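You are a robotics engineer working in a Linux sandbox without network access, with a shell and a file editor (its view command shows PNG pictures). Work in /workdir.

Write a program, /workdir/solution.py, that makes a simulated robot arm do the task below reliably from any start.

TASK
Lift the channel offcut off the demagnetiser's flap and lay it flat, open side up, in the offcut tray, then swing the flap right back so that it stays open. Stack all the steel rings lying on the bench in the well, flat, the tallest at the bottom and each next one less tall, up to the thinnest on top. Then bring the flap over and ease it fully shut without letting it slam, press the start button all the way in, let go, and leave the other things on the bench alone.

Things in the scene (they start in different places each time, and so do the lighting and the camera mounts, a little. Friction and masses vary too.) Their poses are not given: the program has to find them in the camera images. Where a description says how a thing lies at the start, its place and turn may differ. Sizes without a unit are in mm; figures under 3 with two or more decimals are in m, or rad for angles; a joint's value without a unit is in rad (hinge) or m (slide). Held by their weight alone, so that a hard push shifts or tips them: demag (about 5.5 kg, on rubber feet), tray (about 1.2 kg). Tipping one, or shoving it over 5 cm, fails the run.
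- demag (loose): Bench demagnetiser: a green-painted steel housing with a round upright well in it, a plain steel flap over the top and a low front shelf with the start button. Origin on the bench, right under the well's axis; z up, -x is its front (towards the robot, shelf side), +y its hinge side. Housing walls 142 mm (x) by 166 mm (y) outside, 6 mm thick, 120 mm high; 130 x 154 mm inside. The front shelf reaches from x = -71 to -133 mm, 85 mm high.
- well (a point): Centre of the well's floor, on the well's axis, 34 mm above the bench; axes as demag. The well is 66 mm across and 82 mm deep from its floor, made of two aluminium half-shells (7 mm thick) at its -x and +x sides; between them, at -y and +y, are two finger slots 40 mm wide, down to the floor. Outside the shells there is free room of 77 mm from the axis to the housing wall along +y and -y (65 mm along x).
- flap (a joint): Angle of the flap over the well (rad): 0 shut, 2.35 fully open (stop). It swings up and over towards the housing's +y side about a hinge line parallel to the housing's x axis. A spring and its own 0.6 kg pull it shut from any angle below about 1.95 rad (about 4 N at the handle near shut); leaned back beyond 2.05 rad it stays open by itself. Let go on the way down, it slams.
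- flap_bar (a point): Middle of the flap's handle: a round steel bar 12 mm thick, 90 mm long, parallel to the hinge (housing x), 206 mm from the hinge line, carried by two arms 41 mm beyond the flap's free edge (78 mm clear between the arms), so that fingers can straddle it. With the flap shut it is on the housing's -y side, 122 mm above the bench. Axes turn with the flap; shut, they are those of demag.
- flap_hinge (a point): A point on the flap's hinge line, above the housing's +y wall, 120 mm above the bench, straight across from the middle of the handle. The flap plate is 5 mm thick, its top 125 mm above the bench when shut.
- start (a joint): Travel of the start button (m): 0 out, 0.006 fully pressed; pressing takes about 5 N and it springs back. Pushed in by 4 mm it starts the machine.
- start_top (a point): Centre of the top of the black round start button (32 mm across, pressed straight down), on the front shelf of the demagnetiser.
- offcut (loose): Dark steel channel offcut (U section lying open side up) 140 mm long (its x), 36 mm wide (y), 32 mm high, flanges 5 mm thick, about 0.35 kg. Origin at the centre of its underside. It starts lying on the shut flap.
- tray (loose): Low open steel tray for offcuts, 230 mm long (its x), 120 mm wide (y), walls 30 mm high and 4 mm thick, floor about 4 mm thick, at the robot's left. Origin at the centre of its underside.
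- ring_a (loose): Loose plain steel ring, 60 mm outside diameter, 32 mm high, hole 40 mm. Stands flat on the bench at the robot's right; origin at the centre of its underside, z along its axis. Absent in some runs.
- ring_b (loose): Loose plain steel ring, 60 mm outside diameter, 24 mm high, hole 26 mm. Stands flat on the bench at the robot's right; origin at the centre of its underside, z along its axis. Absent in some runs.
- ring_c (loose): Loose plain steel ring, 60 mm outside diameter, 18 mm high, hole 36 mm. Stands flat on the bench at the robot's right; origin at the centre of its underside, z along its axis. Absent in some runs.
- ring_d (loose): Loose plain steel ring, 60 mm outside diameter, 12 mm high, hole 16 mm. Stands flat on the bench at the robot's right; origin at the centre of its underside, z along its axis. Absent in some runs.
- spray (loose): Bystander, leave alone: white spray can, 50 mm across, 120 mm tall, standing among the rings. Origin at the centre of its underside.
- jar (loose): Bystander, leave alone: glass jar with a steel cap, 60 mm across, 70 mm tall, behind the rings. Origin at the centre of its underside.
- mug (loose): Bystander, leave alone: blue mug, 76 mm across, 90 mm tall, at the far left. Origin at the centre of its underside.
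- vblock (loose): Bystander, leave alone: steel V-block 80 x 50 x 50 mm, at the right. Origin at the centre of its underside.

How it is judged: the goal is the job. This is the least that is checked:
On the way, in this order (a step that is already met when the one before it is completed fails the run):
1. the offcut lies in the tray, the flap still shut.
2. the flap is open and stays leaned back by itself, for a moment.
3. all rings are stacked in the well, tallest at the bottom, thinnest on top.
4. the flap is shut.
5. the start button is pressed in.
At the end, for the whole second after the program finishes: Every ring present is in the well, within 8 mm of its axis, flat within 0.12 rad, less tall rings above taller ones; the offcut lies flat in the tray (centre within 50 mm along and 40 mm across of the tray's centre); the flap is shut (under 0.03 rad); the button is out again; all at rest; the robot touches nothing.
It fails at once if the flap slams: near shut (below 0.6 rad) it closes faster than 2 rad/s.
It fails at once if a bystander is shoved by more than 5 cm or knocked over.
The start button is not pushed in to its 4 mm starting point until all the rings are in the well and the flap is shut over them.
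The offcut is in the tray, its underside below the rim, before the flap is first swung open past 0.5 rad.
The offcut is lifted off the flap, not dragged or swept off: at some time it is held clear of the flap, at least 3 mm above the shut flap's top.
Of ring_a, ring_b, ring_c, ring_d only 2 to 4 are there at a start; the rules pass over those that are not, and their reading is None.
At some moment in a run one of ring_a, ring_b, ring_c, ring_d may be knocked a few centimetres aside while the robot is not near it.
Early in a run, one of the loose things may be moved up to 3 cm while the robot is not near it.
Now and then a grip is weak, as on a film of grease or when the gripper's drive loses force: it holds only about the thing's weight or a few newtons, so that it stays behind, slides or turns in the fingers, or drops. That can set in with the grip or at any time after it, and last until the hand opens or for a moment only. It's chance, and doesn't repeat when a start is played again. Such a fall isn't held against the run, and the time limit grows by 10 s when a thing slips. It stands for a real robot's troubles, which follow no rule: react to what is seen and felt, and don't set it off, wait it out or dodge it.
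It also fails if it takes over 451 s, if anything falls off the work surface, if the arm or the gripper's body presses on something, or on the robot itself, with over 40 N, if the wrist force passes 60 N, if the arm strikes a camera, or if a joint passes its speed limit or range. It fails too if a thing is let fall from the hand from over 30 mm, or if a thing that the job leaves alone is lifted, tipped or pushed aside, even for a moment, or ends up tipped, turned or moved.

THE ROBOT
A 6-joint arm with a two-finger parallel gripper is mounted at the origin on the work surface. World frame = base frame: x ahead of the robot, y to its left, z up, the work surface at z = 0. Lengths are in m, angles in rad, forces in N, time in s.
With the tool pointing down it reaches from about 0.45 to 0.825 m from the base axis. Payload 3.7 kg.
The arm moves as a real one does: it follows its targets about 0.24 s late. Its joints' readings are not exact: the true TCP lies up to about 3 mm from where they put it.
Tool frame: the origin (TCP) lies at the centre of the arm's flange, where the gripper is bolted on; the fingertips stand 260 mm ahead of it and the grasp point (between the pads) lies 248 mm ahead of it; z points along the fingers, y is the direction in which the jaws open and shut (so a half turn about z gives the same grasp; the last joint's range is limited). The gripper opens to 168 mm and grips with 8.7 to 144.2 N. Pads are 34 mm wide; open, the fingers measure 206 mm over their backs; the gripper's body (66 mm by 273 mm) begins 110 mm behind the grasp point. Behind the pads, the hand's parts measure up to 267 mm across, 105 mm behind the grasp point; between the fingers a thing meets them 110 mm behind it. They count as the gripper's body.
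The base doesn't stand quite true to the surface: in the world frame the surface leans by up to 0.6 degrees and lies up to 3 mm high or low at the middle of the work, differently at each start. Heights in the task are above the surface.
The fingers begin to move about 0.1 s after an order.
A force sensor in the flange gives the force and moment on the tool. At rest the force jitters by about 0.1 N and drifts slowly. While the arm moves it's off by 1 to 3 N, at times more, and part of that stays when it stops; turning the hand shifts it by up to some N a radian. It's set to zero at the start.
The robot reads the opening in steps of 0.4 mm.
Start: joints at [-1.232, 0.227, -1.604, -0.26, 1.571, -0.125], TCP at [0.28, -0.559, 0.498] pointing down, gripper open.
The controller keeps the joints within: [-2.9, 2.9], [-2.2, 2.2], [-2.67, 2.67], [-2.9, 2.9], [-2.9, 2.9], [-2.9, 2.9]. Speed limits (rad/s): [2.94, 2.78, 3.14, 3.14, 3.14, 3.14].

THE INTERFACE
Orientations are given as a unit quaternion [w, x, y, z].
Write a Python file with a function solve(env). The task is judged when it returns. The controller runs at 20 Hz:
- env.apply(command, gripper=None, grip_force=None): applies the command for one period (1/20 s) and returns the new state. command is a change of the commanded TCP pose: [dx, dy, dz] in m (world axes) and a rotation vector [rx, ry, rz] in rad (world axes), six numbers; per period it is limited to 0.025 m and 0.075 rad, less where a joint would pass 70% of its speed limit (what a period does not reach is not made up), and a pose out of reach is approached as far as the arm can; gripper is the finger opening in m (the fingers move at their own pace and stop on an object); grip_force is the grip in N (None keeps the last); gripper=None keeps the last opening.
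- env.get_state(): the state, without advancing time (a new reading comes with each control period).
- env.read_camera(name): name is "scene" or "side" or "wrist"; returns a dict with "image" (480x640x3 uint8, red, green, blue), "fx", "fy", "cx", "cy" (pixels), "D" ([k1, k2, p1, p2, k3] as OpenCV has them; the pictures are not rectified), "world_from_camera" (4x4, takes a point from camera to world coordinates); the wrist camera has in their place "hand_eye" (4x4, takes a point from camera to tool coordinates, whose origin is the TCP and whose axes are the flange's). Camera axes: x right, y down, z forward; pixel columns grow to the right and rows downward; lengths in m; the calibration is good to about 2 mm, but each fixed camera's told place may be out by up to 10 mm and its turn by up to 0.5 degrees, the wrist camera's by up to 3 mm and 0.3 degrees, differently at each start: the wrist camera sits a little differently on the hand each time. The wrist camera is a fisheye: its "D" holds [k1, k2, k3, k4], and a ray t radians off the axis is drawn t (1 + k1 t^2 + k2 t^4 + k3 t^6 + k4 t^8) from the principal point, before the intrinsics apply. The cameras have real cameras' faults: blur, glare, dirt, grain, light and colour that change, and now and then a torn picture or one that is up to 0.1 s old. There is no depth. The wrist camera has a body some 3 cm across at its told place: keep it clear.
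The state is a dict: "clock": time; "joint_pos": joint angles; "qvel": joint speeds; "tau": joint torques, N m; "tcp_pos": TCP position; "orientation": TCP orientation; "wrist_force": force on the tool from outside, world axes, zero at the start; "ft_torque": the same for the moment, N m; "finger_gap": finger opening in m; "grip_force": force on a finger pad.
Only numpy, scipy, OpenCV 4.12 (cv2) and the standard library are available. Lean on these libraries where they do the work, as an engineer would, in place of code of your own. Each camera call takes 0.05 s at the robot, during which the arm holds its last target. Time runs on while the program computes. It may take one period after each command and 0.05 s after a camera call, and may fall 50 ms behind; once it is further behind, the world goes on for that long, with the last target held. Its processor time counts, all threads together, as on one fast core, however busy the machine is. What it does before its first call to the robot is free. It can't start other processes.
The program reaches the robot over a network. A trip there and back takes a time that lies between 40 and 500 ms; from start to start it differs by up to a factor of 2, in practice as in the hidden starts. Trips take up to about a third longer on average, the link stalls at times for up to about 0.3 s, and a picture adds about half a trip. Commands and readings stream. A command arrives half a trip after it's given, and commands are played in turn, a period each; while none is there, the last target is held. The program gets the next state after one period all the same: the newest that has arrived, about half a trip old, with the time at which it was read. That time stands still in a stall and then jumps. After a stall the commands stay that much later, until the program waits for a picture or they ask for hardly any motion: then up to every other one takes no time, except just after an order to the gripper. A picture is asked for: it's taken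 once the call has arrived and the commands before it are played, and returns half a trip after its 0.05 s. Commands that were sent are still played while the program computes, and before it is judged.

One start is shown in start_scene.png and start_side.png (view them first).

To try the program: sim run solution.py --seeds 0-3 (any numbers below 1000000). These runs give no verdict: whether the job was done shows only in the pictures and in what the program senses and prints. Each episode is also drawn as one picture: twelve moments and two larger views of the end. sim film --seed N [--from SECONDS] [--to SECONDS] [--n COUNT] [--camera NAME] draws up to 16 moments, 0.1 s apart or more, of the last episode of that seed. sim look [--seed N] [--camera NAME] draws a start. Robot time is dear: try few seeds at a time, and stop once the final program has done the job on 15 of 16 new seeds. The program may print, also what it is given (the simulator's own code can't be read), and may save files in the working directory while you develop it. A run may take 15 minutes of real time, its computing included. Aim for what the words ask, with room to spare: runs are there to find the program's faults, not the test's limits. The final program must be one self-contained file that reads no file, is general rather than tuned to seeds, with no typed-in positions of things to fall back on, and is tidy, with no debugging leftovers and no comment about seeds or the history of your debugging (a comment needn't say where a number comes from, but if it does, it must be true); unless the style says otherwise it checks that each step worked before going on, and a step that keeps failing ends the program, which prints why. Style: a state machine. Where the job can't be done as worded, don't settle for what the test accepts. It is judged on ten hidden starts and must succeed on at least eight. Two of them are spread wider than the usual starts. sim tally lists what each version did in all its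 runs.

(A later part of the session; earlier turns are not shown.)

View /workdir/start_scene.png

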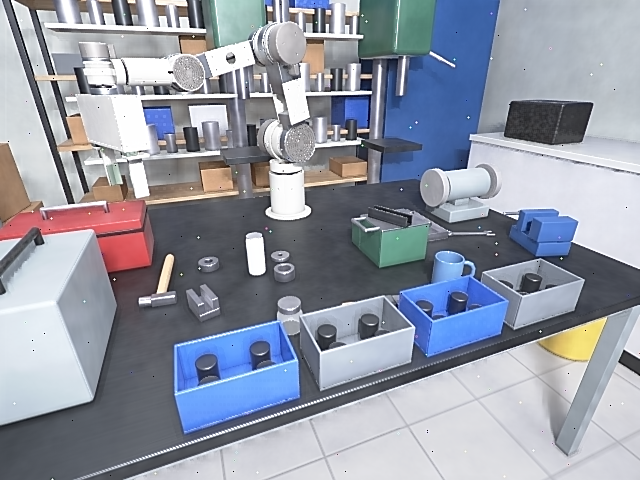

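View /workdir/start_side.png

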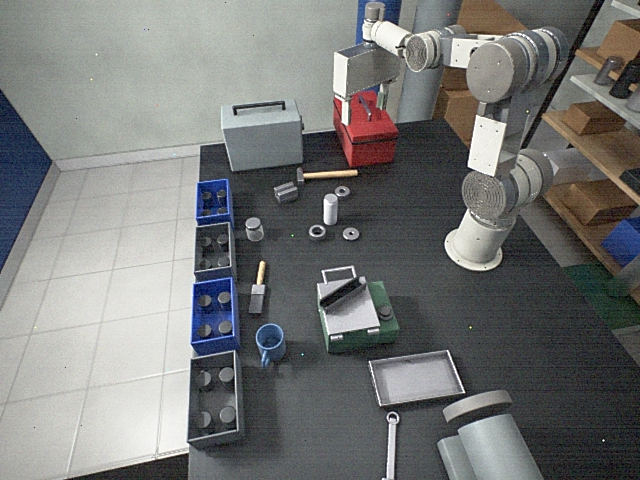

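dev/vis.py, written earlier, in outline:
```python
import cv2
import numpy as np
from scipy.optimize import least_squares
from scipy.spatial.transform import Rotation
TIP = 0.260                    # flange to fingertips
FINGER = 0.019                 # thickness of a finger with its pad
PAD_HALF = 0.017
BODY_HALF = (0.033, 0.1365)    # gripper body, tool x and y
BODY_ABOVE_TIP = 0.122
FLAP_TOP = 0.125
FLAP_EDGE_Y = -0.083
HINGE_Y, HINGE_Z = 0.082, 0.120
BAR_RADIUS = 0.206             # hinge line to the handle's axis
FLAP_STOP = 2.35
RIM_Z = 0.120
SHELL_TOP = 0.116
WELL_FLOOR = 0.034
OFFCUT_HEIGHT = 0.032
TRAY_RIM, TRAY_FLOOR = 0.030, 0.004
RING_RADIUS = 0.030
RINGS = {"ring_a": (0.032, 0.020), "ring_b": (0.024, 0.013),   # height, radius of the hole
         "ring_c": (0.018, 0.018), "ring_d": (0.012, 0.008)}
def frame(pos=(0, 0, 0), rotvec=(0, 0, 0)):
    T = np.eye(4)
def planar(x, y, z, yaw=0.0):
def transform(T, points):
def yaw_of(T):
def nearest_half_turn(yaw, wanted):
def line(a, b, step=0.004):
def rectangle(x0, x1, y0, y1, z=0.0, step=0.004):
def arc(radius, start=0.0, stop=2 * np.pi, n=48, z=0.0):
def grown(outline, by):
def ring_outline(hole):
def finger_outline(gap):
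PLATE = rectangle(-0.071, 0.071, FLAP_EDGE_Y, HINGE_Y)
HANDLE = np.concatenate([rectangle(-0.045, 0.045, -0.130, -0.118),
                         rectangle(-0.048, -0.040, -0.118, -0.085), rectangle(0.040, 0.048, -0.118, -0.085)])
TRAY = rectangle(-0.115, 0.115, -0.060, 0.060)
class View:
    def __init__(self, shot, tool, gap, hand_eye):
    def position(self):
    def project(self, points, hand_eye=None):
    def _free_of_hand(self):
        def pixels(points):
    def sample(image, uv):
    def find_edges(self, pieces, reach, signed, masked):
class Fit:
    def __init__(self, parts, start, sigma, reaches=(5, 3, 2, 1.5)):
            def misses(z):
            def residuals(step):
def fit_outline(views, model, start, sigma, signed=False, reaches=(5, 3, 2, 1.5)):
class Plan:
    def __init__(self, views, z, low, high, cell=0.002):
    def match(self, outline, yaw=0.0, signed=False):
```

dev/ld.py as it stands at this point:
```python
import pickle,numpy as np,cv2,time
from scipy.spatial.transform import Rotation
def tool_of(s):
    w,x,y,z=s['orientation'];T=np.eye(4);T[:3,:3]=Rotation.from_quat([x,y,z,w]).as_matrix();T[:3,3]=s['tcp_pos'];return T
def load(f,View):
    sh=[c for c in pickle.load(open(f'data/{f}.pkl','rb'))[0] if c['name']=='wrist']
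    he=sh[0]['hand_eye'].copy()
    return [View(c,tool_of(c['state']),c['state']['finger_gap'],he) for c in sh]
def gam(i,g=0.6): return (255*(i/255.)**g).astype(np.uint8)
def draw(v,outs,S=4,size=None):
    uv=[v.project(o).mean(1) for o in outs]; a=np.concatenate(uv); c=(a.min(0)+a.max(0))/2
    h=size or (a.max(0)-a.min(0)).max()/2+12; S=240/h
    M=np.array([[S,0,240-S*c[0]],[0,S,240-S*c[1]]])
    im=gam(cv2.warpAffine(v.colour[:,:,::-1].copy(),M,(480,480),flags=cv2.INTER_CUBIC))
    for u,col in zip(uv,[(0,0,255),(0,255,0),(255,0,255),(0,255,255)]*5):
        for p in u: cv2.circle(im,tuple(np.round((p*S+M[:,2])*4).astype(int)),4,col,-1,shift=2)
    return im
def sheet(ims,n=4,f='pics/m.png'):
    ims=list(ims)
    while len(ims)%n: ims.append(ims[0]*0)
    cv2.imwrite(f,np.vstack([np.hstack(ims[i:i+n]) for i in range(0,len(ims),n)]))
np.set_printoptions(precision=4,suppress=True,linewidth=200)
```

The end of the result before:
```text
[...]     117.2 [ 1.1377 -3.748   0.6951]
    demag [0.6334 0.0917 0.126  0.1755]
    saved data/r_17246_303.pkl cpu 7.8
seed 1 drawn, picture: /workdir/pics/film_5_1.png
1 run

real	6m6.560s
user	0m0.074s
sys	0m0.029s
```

```bash
cd /workdir; cat > dev/a.py <<'E'
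from vis import *; from ld import *
sh,log=pickle.load(open('data/r_17246_303.pkl','rb'))
ims=[cv2.putText(gam(s['image'][40:330,120:550,::-1].copy()),'%d %.0f'%(i,s['state']['clock']),(5,20),0,.6,(0,255,255),2) for i,s in enumerate(sh) if i>=4]
sheet(ims,5)
c=np.array([s['clock'] for s in log]);P=np.array([s['tcp_pos'] for s in log]);C=np.cumsum([s['cmd'][:3] for s in log],0)+P[0]
for i in range(30,100,2): print(i,round(c[i],2),(C[i]-P[i])*1000)
E
python3 dev/a.py
```

View /workdir/pics/m.png

View /workdir/pics/film_5_1.png

```text
30 1.42 [43.9549 60.2767  9.2122]
32 1.5 [33.5435 45.9922  6.7855]
34 1.62 [18.8566 25.4982  4.2467]
36 1.72 [10.6355 14.0963  2.3062]
38 1.8 [5.5551 7.2216 0.9722]
40 1.91 [2.3279 3.0683 0.184 ]
42 1.98 [ 1.5272  2.0376 -0.0831]
44 2.12 [ 0.9179  1.2911 -0.3407]
46 2.21 [ 0.6703  0.9721 -0.4402]
48 2.3 [ 0.4323  0.664  -0.4942]
50 2.42 [ 0.2356  0.413  -0.576 ]
52 2.52 [ 0.1076  0.2437 -0.5516]
54 2.62 [ 0.0428  0.1763 -0.5748]
56 2.68 [ 0.0163  0.1412 -0.5883]
58 2.76 [-0.0022  0.1266 -0.6012]
60 2.92 [-0.0103  0.0758 -0.6143]
62 3.5 [ 0.1354  1.1854 -0.6173]
64 3.6 [ 1.1914  9.2535 -0.6629]
66 3.7 [ 3.1153 24.0441 -0.7028]
68 3.8 [ 5.7127 44.1076 -0.7302]
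70 3.91 [ 8.7958 68.0113 -0.8048]
72 4.01 [11.7303 92.9668 -0.8098]
74 4.11 [ 14.4584 114.1336  -0.2476]
76 4.19 [ 16.7687 131.402   -0.2685]
78 4.28 [ 18.0333 141.4383  -0.8628]
80 4.39 [ 17.7802 140.8606  -1.524 ]
82 4.51 [ 16.2256 130.1102  -1.8782]
84 4.59 [ 14.7987 119.9664  -2.0315]
86 4.69 [11.8793 97.5846 -2.1792]
88 4.8 [ 8.3552 69.8026 -2.1785]
90 4.88 [ 5.9673 50.2202 -2.1529]
92 4.99 [ 3.4085 28.5554 -1.9813]
94 5.09 [ 1.7461 13.8651 -1.8635]
96 5.2 [ 0.684   5.4739 -1.3588]
98 5.29 [ 0.2785  2.9064 -0.7829]
```

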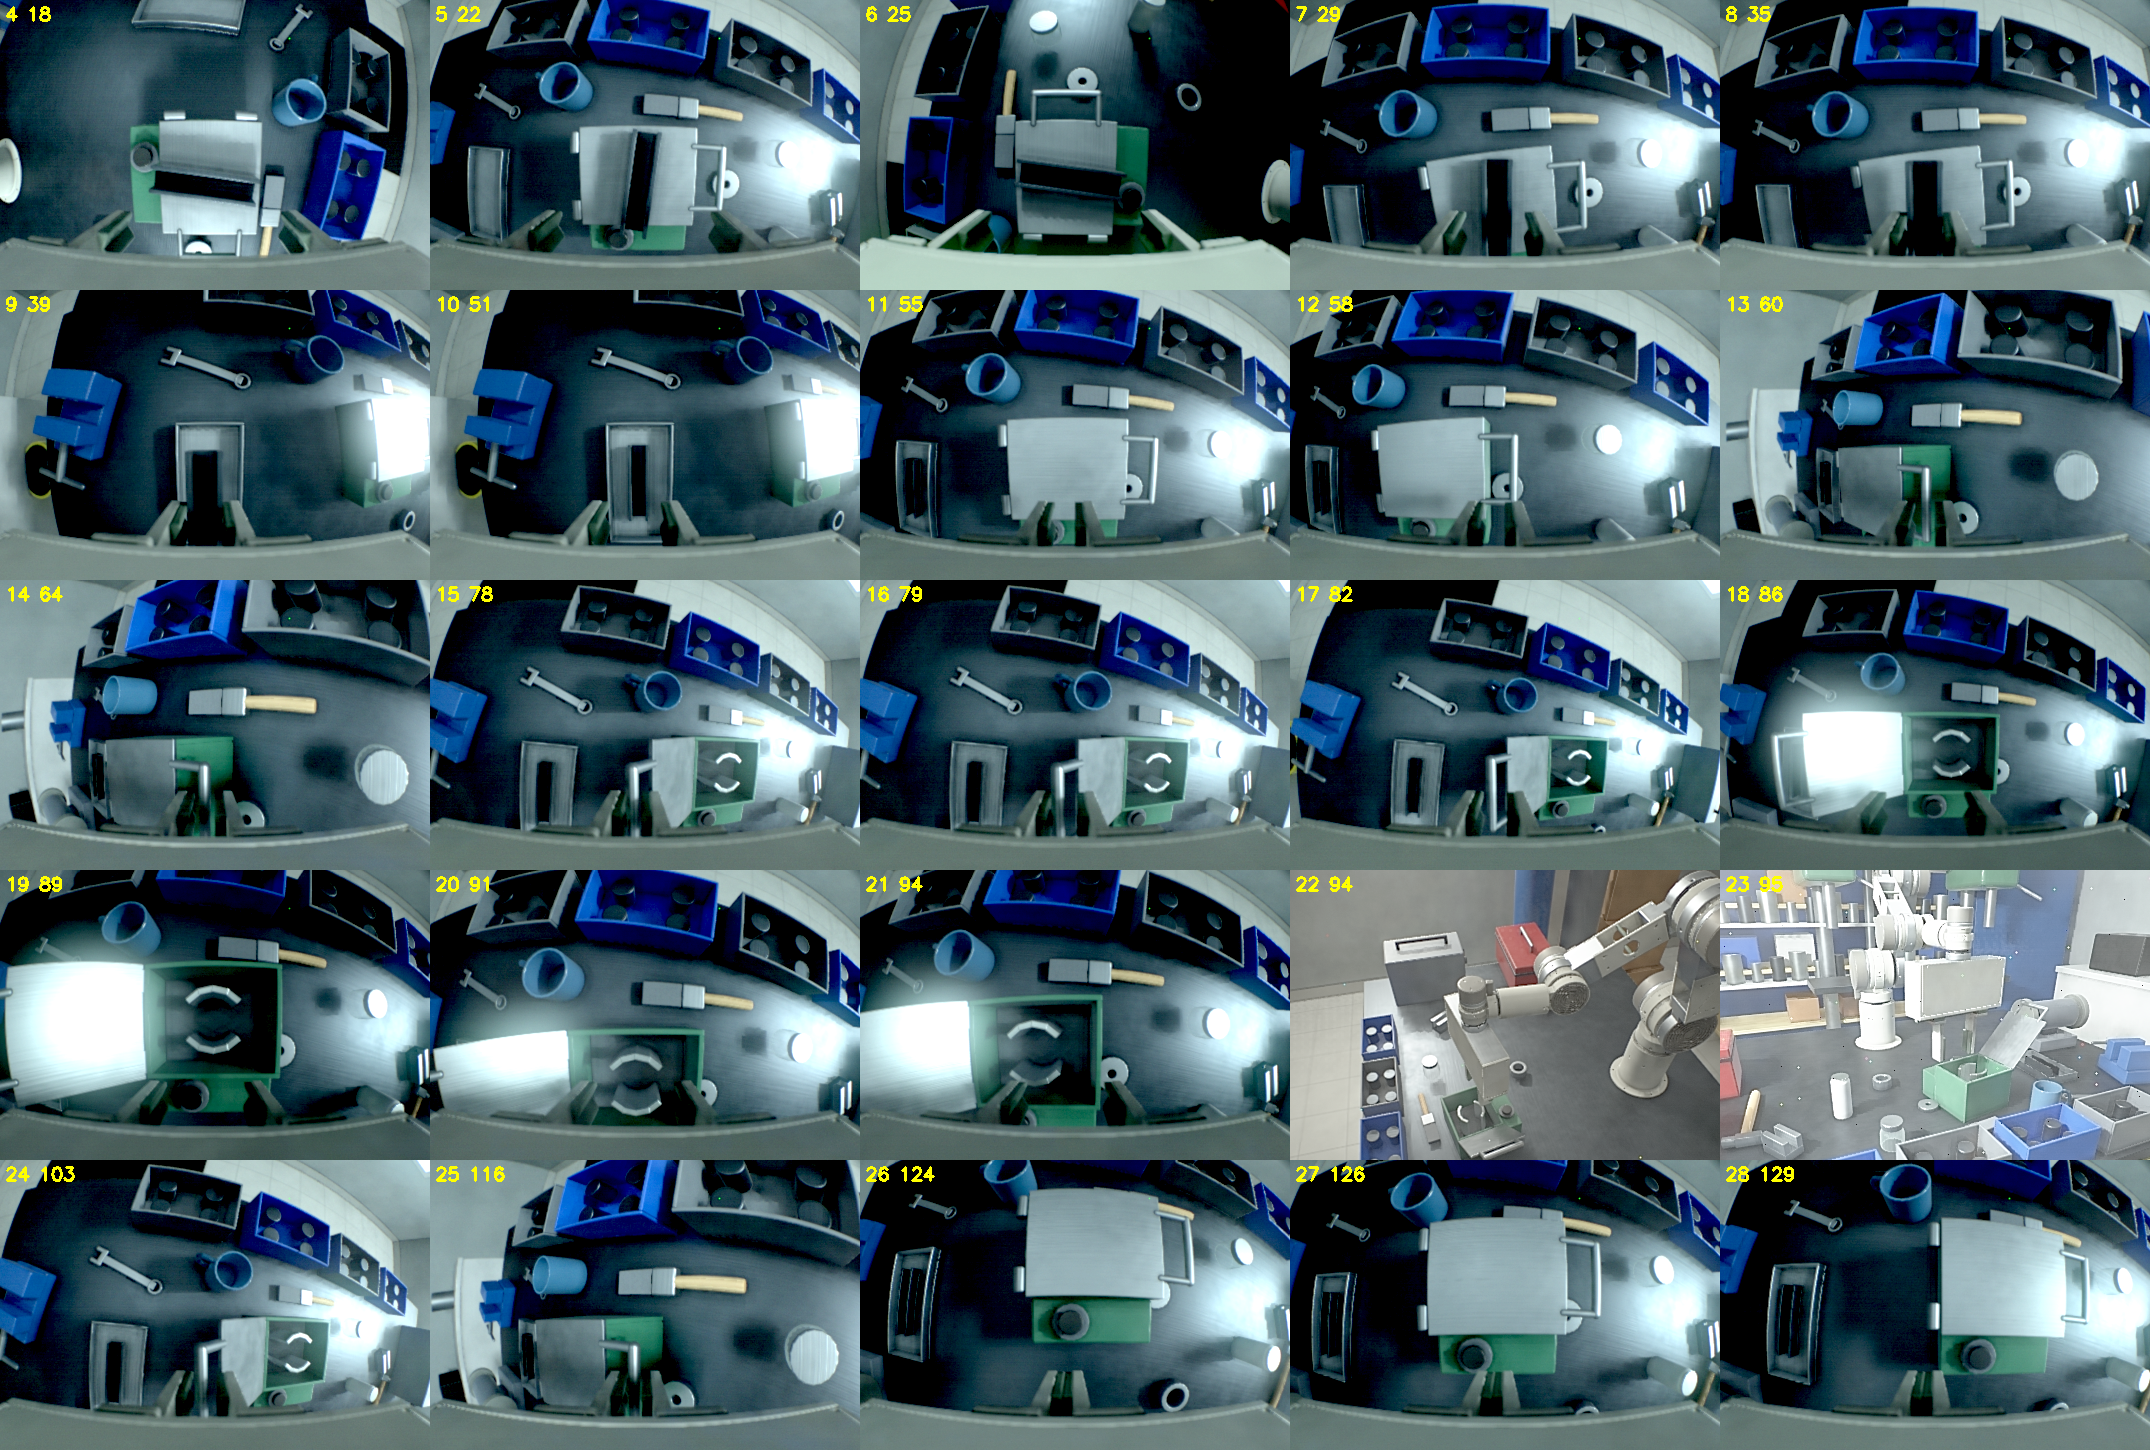

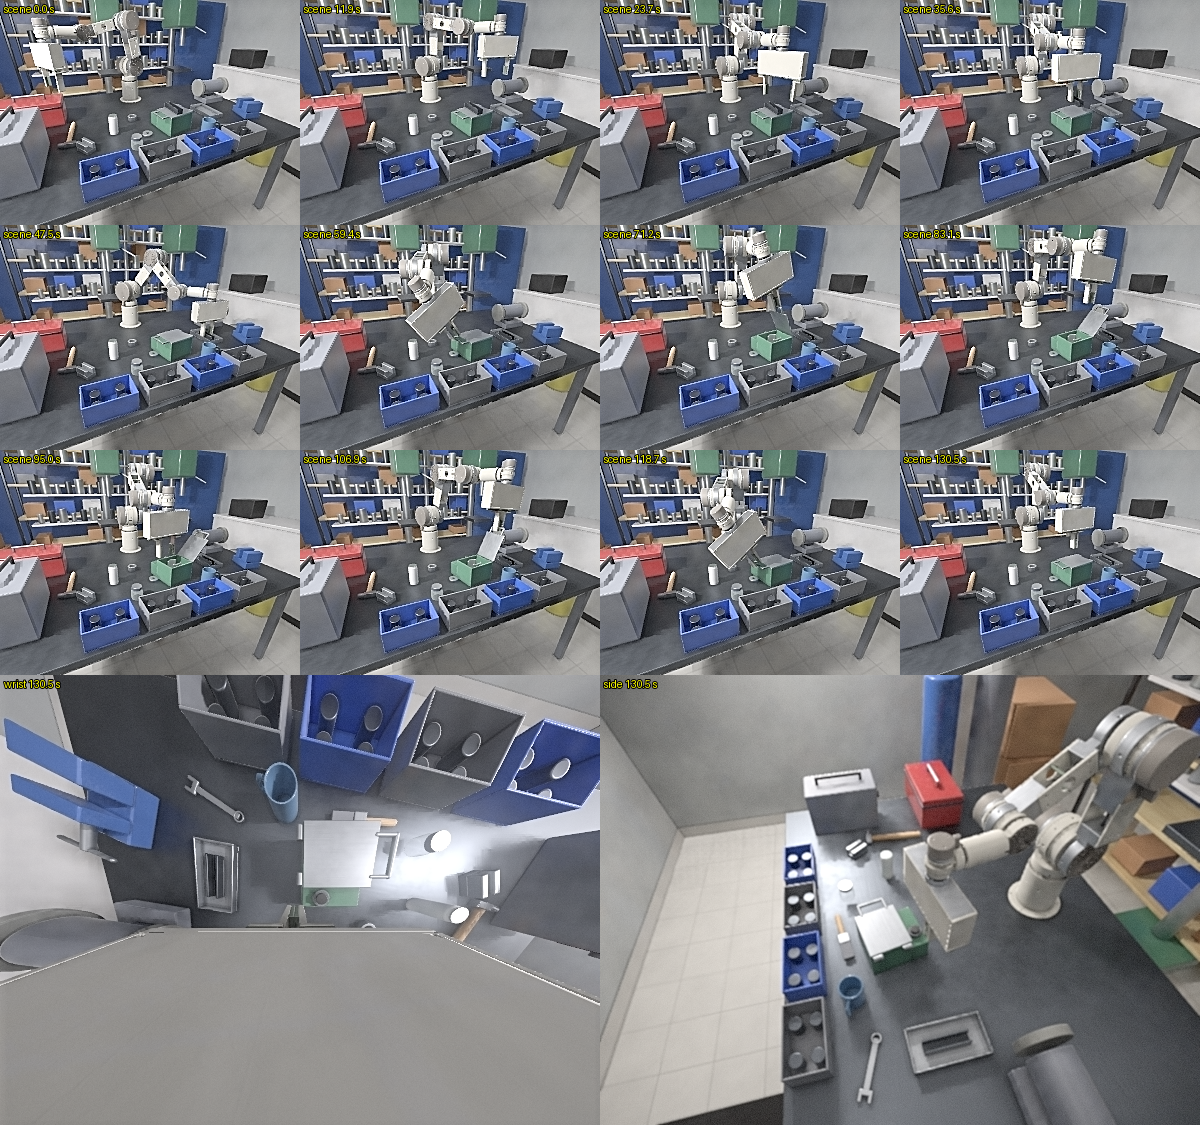

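```bash
cd /workdir; cat >> dev/ld.py <<'E'
def loadr(f,View,final=True):
    sh=pickle.load(open(f,'rb'))[0]
    he=[c['he'] for c in sh if c.get('he') is not None][-1]
    return [View(c,tool_of(c['state']),c['state']['finger_gap'],he) if c['name']=='wrist' else None for c in sh]
def ortho(v,T,z,cen,half,n=640):
    a=np.linspace(half,-half,n); X,Y=np.meshgrid(a+cen[0],a+cen[1],indexing='ij')
    P=np.stack([X,Y,X*0+z],-1)@T[:3,:3].T+T[:3,3]; uv=v.project(P).astype(np.float32)
    im=gam(cv2.remap(v.colour[:,:,::-1].copy(),uv[...,0],uv[...,1],cv2.INTER_CUBIC))
    for gx in np.arange(-.2,.2,.01):
        for gy in np.arange(-.2,.2,.01):
            cv2.circle(im,(round((half-gy+cen[1])/2/half*(n-1)),round((half-gx+cen[0])/2/half*(n-1))),2 if abs(gx)<1e-6 or abs(gy)<1e-6 else 1,(0,0,255),-1)
    return im
E
cat > dev/a.py <<'E'
from vis import *; from ld import *
V=loadr('data/r_17246_303.pkl',View); D=planar(.6334,.0917,.001,.1755)
sheet([ortho(V[19],D,.116,(0,0),.1),ortho(V[19],D,.116,(0,0),.05),ortho(V[20],D,.116,(0,0),.05)]+[ortho(V[i],D,.097,(-.1,.04),.04) for i in (26,27,28)],3)
E
python3 dev/a.py
```

View /workdir/pics/m.png

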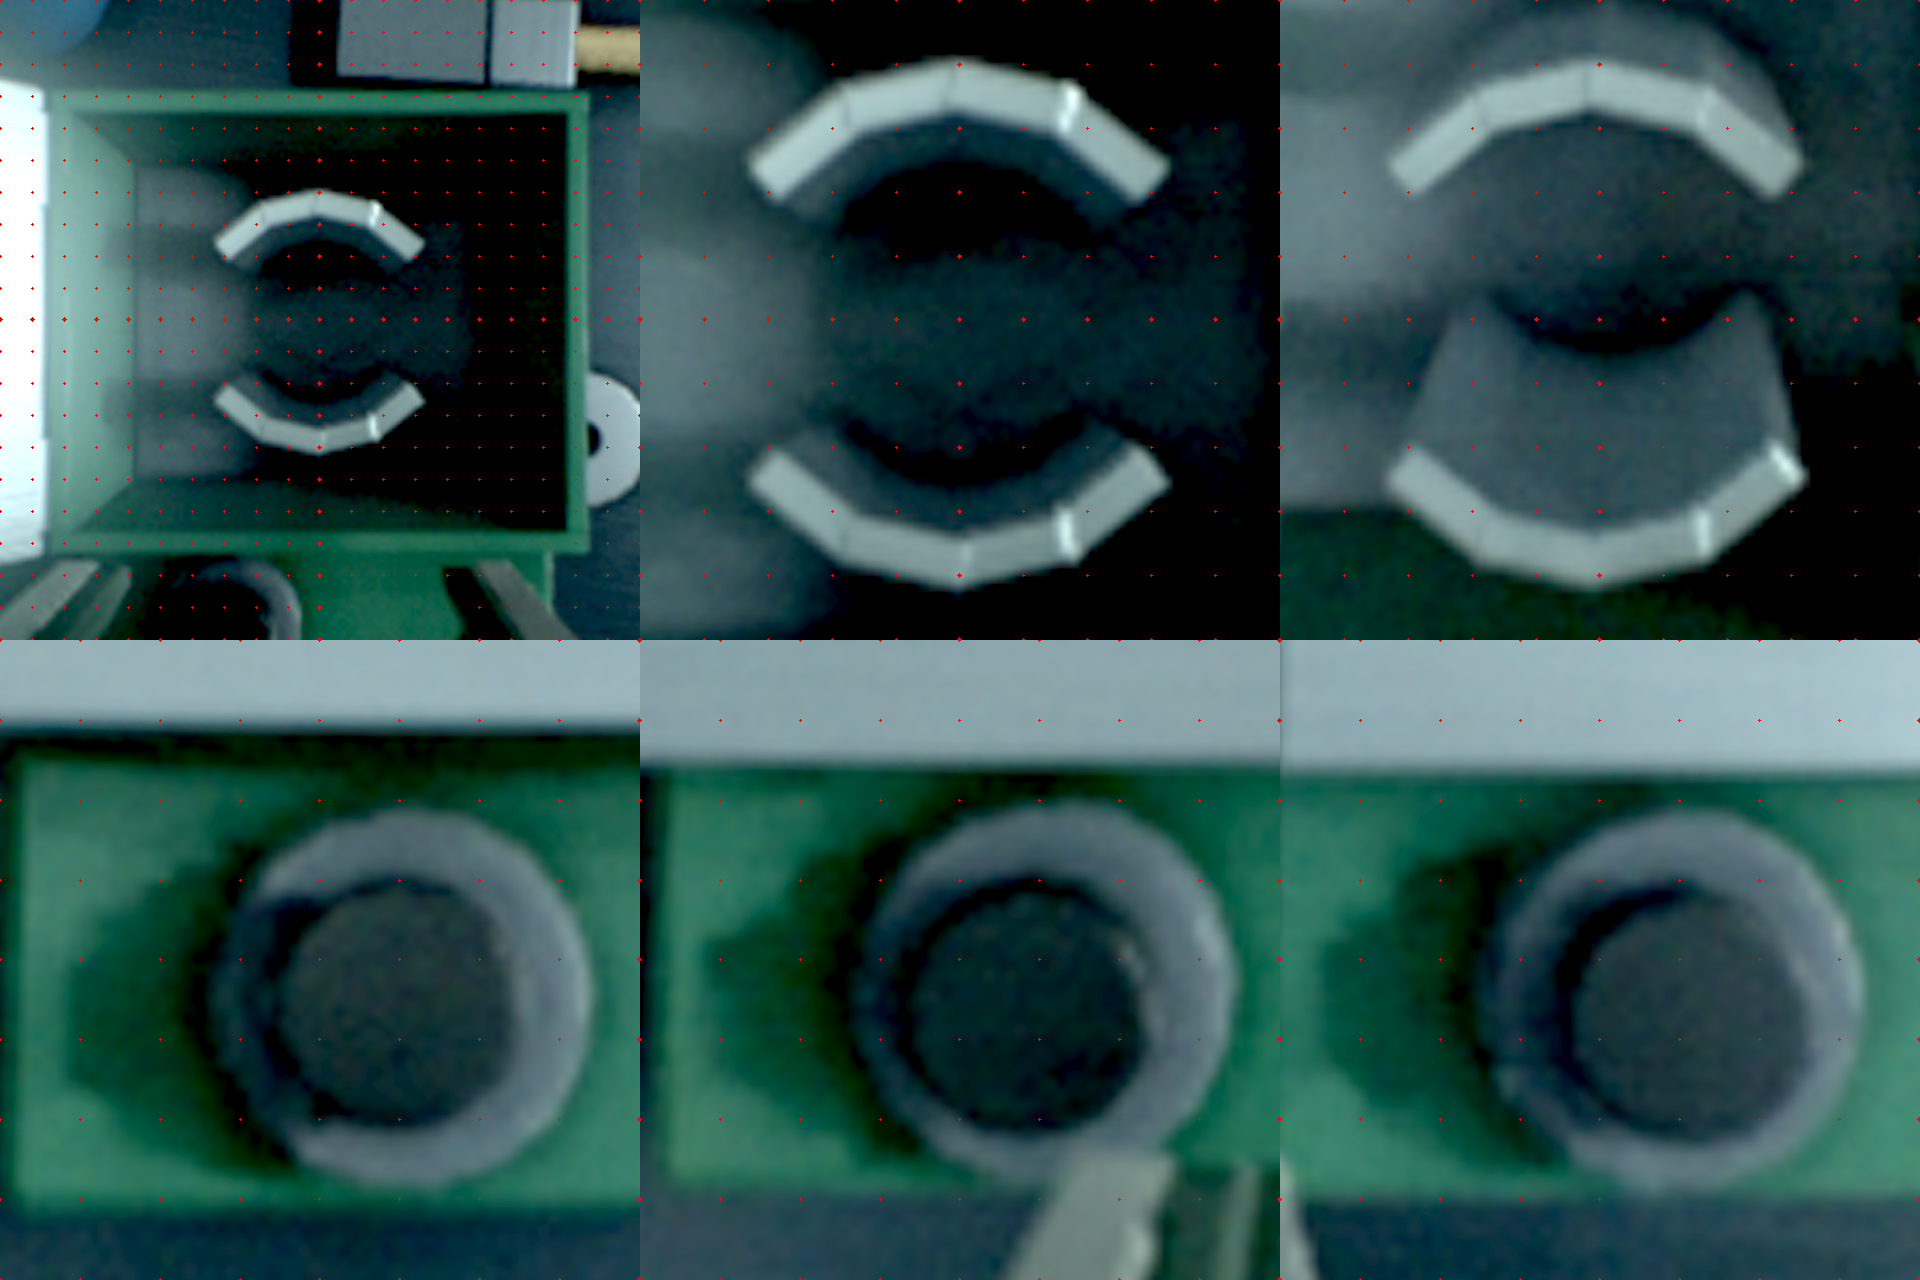

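```bash
cd /workdir; cat > dev/a.py <<'E'
from vis import *; from ld import *
V=loadr('data/r_17246_303.pkl',View); D=planar(.6334,.0917,.001,.1755)
for r,z in((.0235,.096),(.0155,.104)):
  for idx in((26,27,28),(4,6,26)):
    F=fit_outline([V[i] for i in idx],lambda x:transform(D@planar(*x[:3]),arc(x[3])),(-.105,.03,z,r),(.003,.003,.006,.002),reaches=(2,2,1.5));print(F.x*1000,F.support)
def shells():
    a=np.linspace(-.92,.92,5); k=1/np.cos(.23)
    P=[(r*k*np.cos(t),r*k*np.sin(t),0) for r,ts in((.040,a),(.033,a[::-1])) for t in ts]
    h=np.concatenate([line(P[i],P[(i+1)%10],.003) for i in range(10)])
    return np.concatenate([h,h*(-1,-1,1)])
S=shells()
for idx in((18,),(19,),(20,),(21,),(19,20,21)):
    F=fit_outline([V[i] for i in idx],lambda x:transform(D@planar(*x[:4]),grown(S,x[4])),(0,0,.116,0,0),(.003,.003,.003,.03,.0005),True,reaches=(3,2,1.5));print(F.x*1000,F.support)
for idx in((11,12),(26,27,28),(25,26),(4,5,6)):
    F=fit_outline([V[i] for i in idx],lambda x:transform(D@planar(*x[:4])@frame(rotvec=(x[5],0,0)),grown(PLATE,x[4])),(0,0,.125,0,0,0),(.003,.003,.003,.03,.0005,.05),reaches=(3,2,1.5));print(F.x*1000,F.support)
def bar(x):
    H=D@frame((0,HINGE_Y,HINGE_Z),(-x[0],0,0))@frame((0,-x[1],.002))@frame(rotvec=(x[0],0,0))
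    return transform(H,np.concatenate([line((-.04,-.006,0),(.04,-.006,0)),line((.04,.006,0),(-.04,.006,0))]))
for idx in ((17,),(17,18),(16,17,18,24)):
    F=fit_outline([V[i] for i in idx],bar,(2.35,.206),(.05,.003));print(F.x,F.support)
sheet([draw(V[i],[bar(F.x)]) for i in (16,17,18,24)])
sh,log=pickle.load(open('data/r_17246_303.pkl','rb'))
c=np.array([s['clock'] for s in log]);P=np.array([s['tcp_pos'] for s in log]);C=np.cumsum([s['cmd'][:3] for s in log],0)+P[0]
for s in sh: i=np.searchsorted(c,s['state']['clock'])-1; print(round(c[i]),((C[i]-P[i])*1000).round(2),end=' ')
E
python3 dev/a.py
```

View /workdir/pics/m.png

```text
[-105.1677   29.4701   95.2329   23.6452] 0.9085206637417313
[-104.9188   29.704    94.7316   23.7059] 0.7957213719685873
[-106.4959   30.0857  105.2766   14.4049] 0.7860335205956329
[-106.7823   30.4022  100.4453   14.701 ] 0.6706666416592069
[ -0.4273   0.9947 115.2005  -0.8809   0.1243] 0.9895833333333334
[ -0.6204   0.4251 115.7844   0.21     0.0303] 0.9583333333333334
[ -0.5999   0.9506 115.1856   0.2901   0.1011] 0.9791666666666666
[ -0.2362   0.663  115.6252  -3.8599  -0.0081] 0.9282934499341388
[ -0.4912   0.6982 115.3903  -0.7675   0.0675] 0.9632810737251805
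[  0.1833  -0.0367 124.0855  -2.3937  -0.0654   4.1731] 0.9024153489332932
[ -0.6748  -1.0172 123.7775   1.7918   0.1959  11.7763] 0.8163458840888843
[ -0.223   -1.2865 123.4693   1.7549   0.4484   8.0319] 0.8730232932350852
[ -0.0555  -0.183  125.0692  -0.1865  -0.3754  10.7392] 0.8617844163325795
[2.3673 0.2065] 0.8
[2.3597 0.2087] 0.775
[2.3601 0.2088] 0.7948717948717948
3 [-0.01  0.09 -0.66] 6 [-0.05  0.14 -0.51] 10 [-0.04  0.12 -0.53] 13 [-0.04  0.13 -0.55] 17 [-0.03  0.1  -0.58] 21 [-0.07  0.15 -0.53] 25 [-0.02  0.15 -0.56] 29 [-0.05  0.09 -0.55] 35 [-0.04  0.12 -0.5 ] 38 [-0.03  0.13 -0.5 ] 50 [-0.04  0.12 -0.48] 54 [-0.03  0.1  -0.52] 57 [-0.03  0.08 -0.53] 60 [-0.02  0.11 -0.58] 64 [-0.05  0.19 -0.61] 77 [-0.07  0.23 -0.55] 78 [-0.07  0.13 -0.57] 81 [-0.05  0.13 -0.51] 85 [-0.04  0.13 -0.56] 88 [-0.04  0.1  -0.57] 91 [ 0.    0.13 -0.62] 93 [-0.05  0.08 -0.5 ] 93 [-0.05  0.08 -0.5 ] 93 [-0.05  0.08 -0.5 ] 102 [ 0.07  0.13 -0.98] 116 [-0.05  0.14 -0.55] 123 [-0.05  0.13 -0.56] 126 [ 0.01  0.08 -0.59] 129 [-0.05  0.15 -0.54]
```

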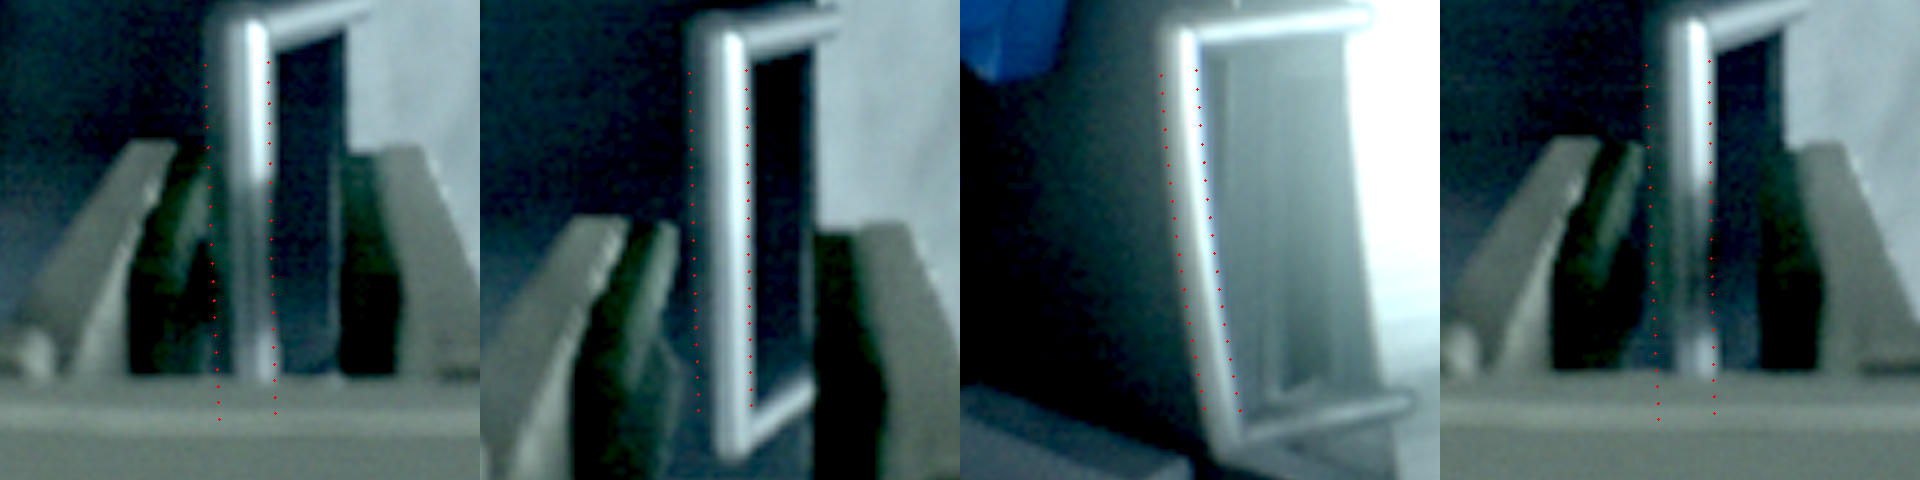

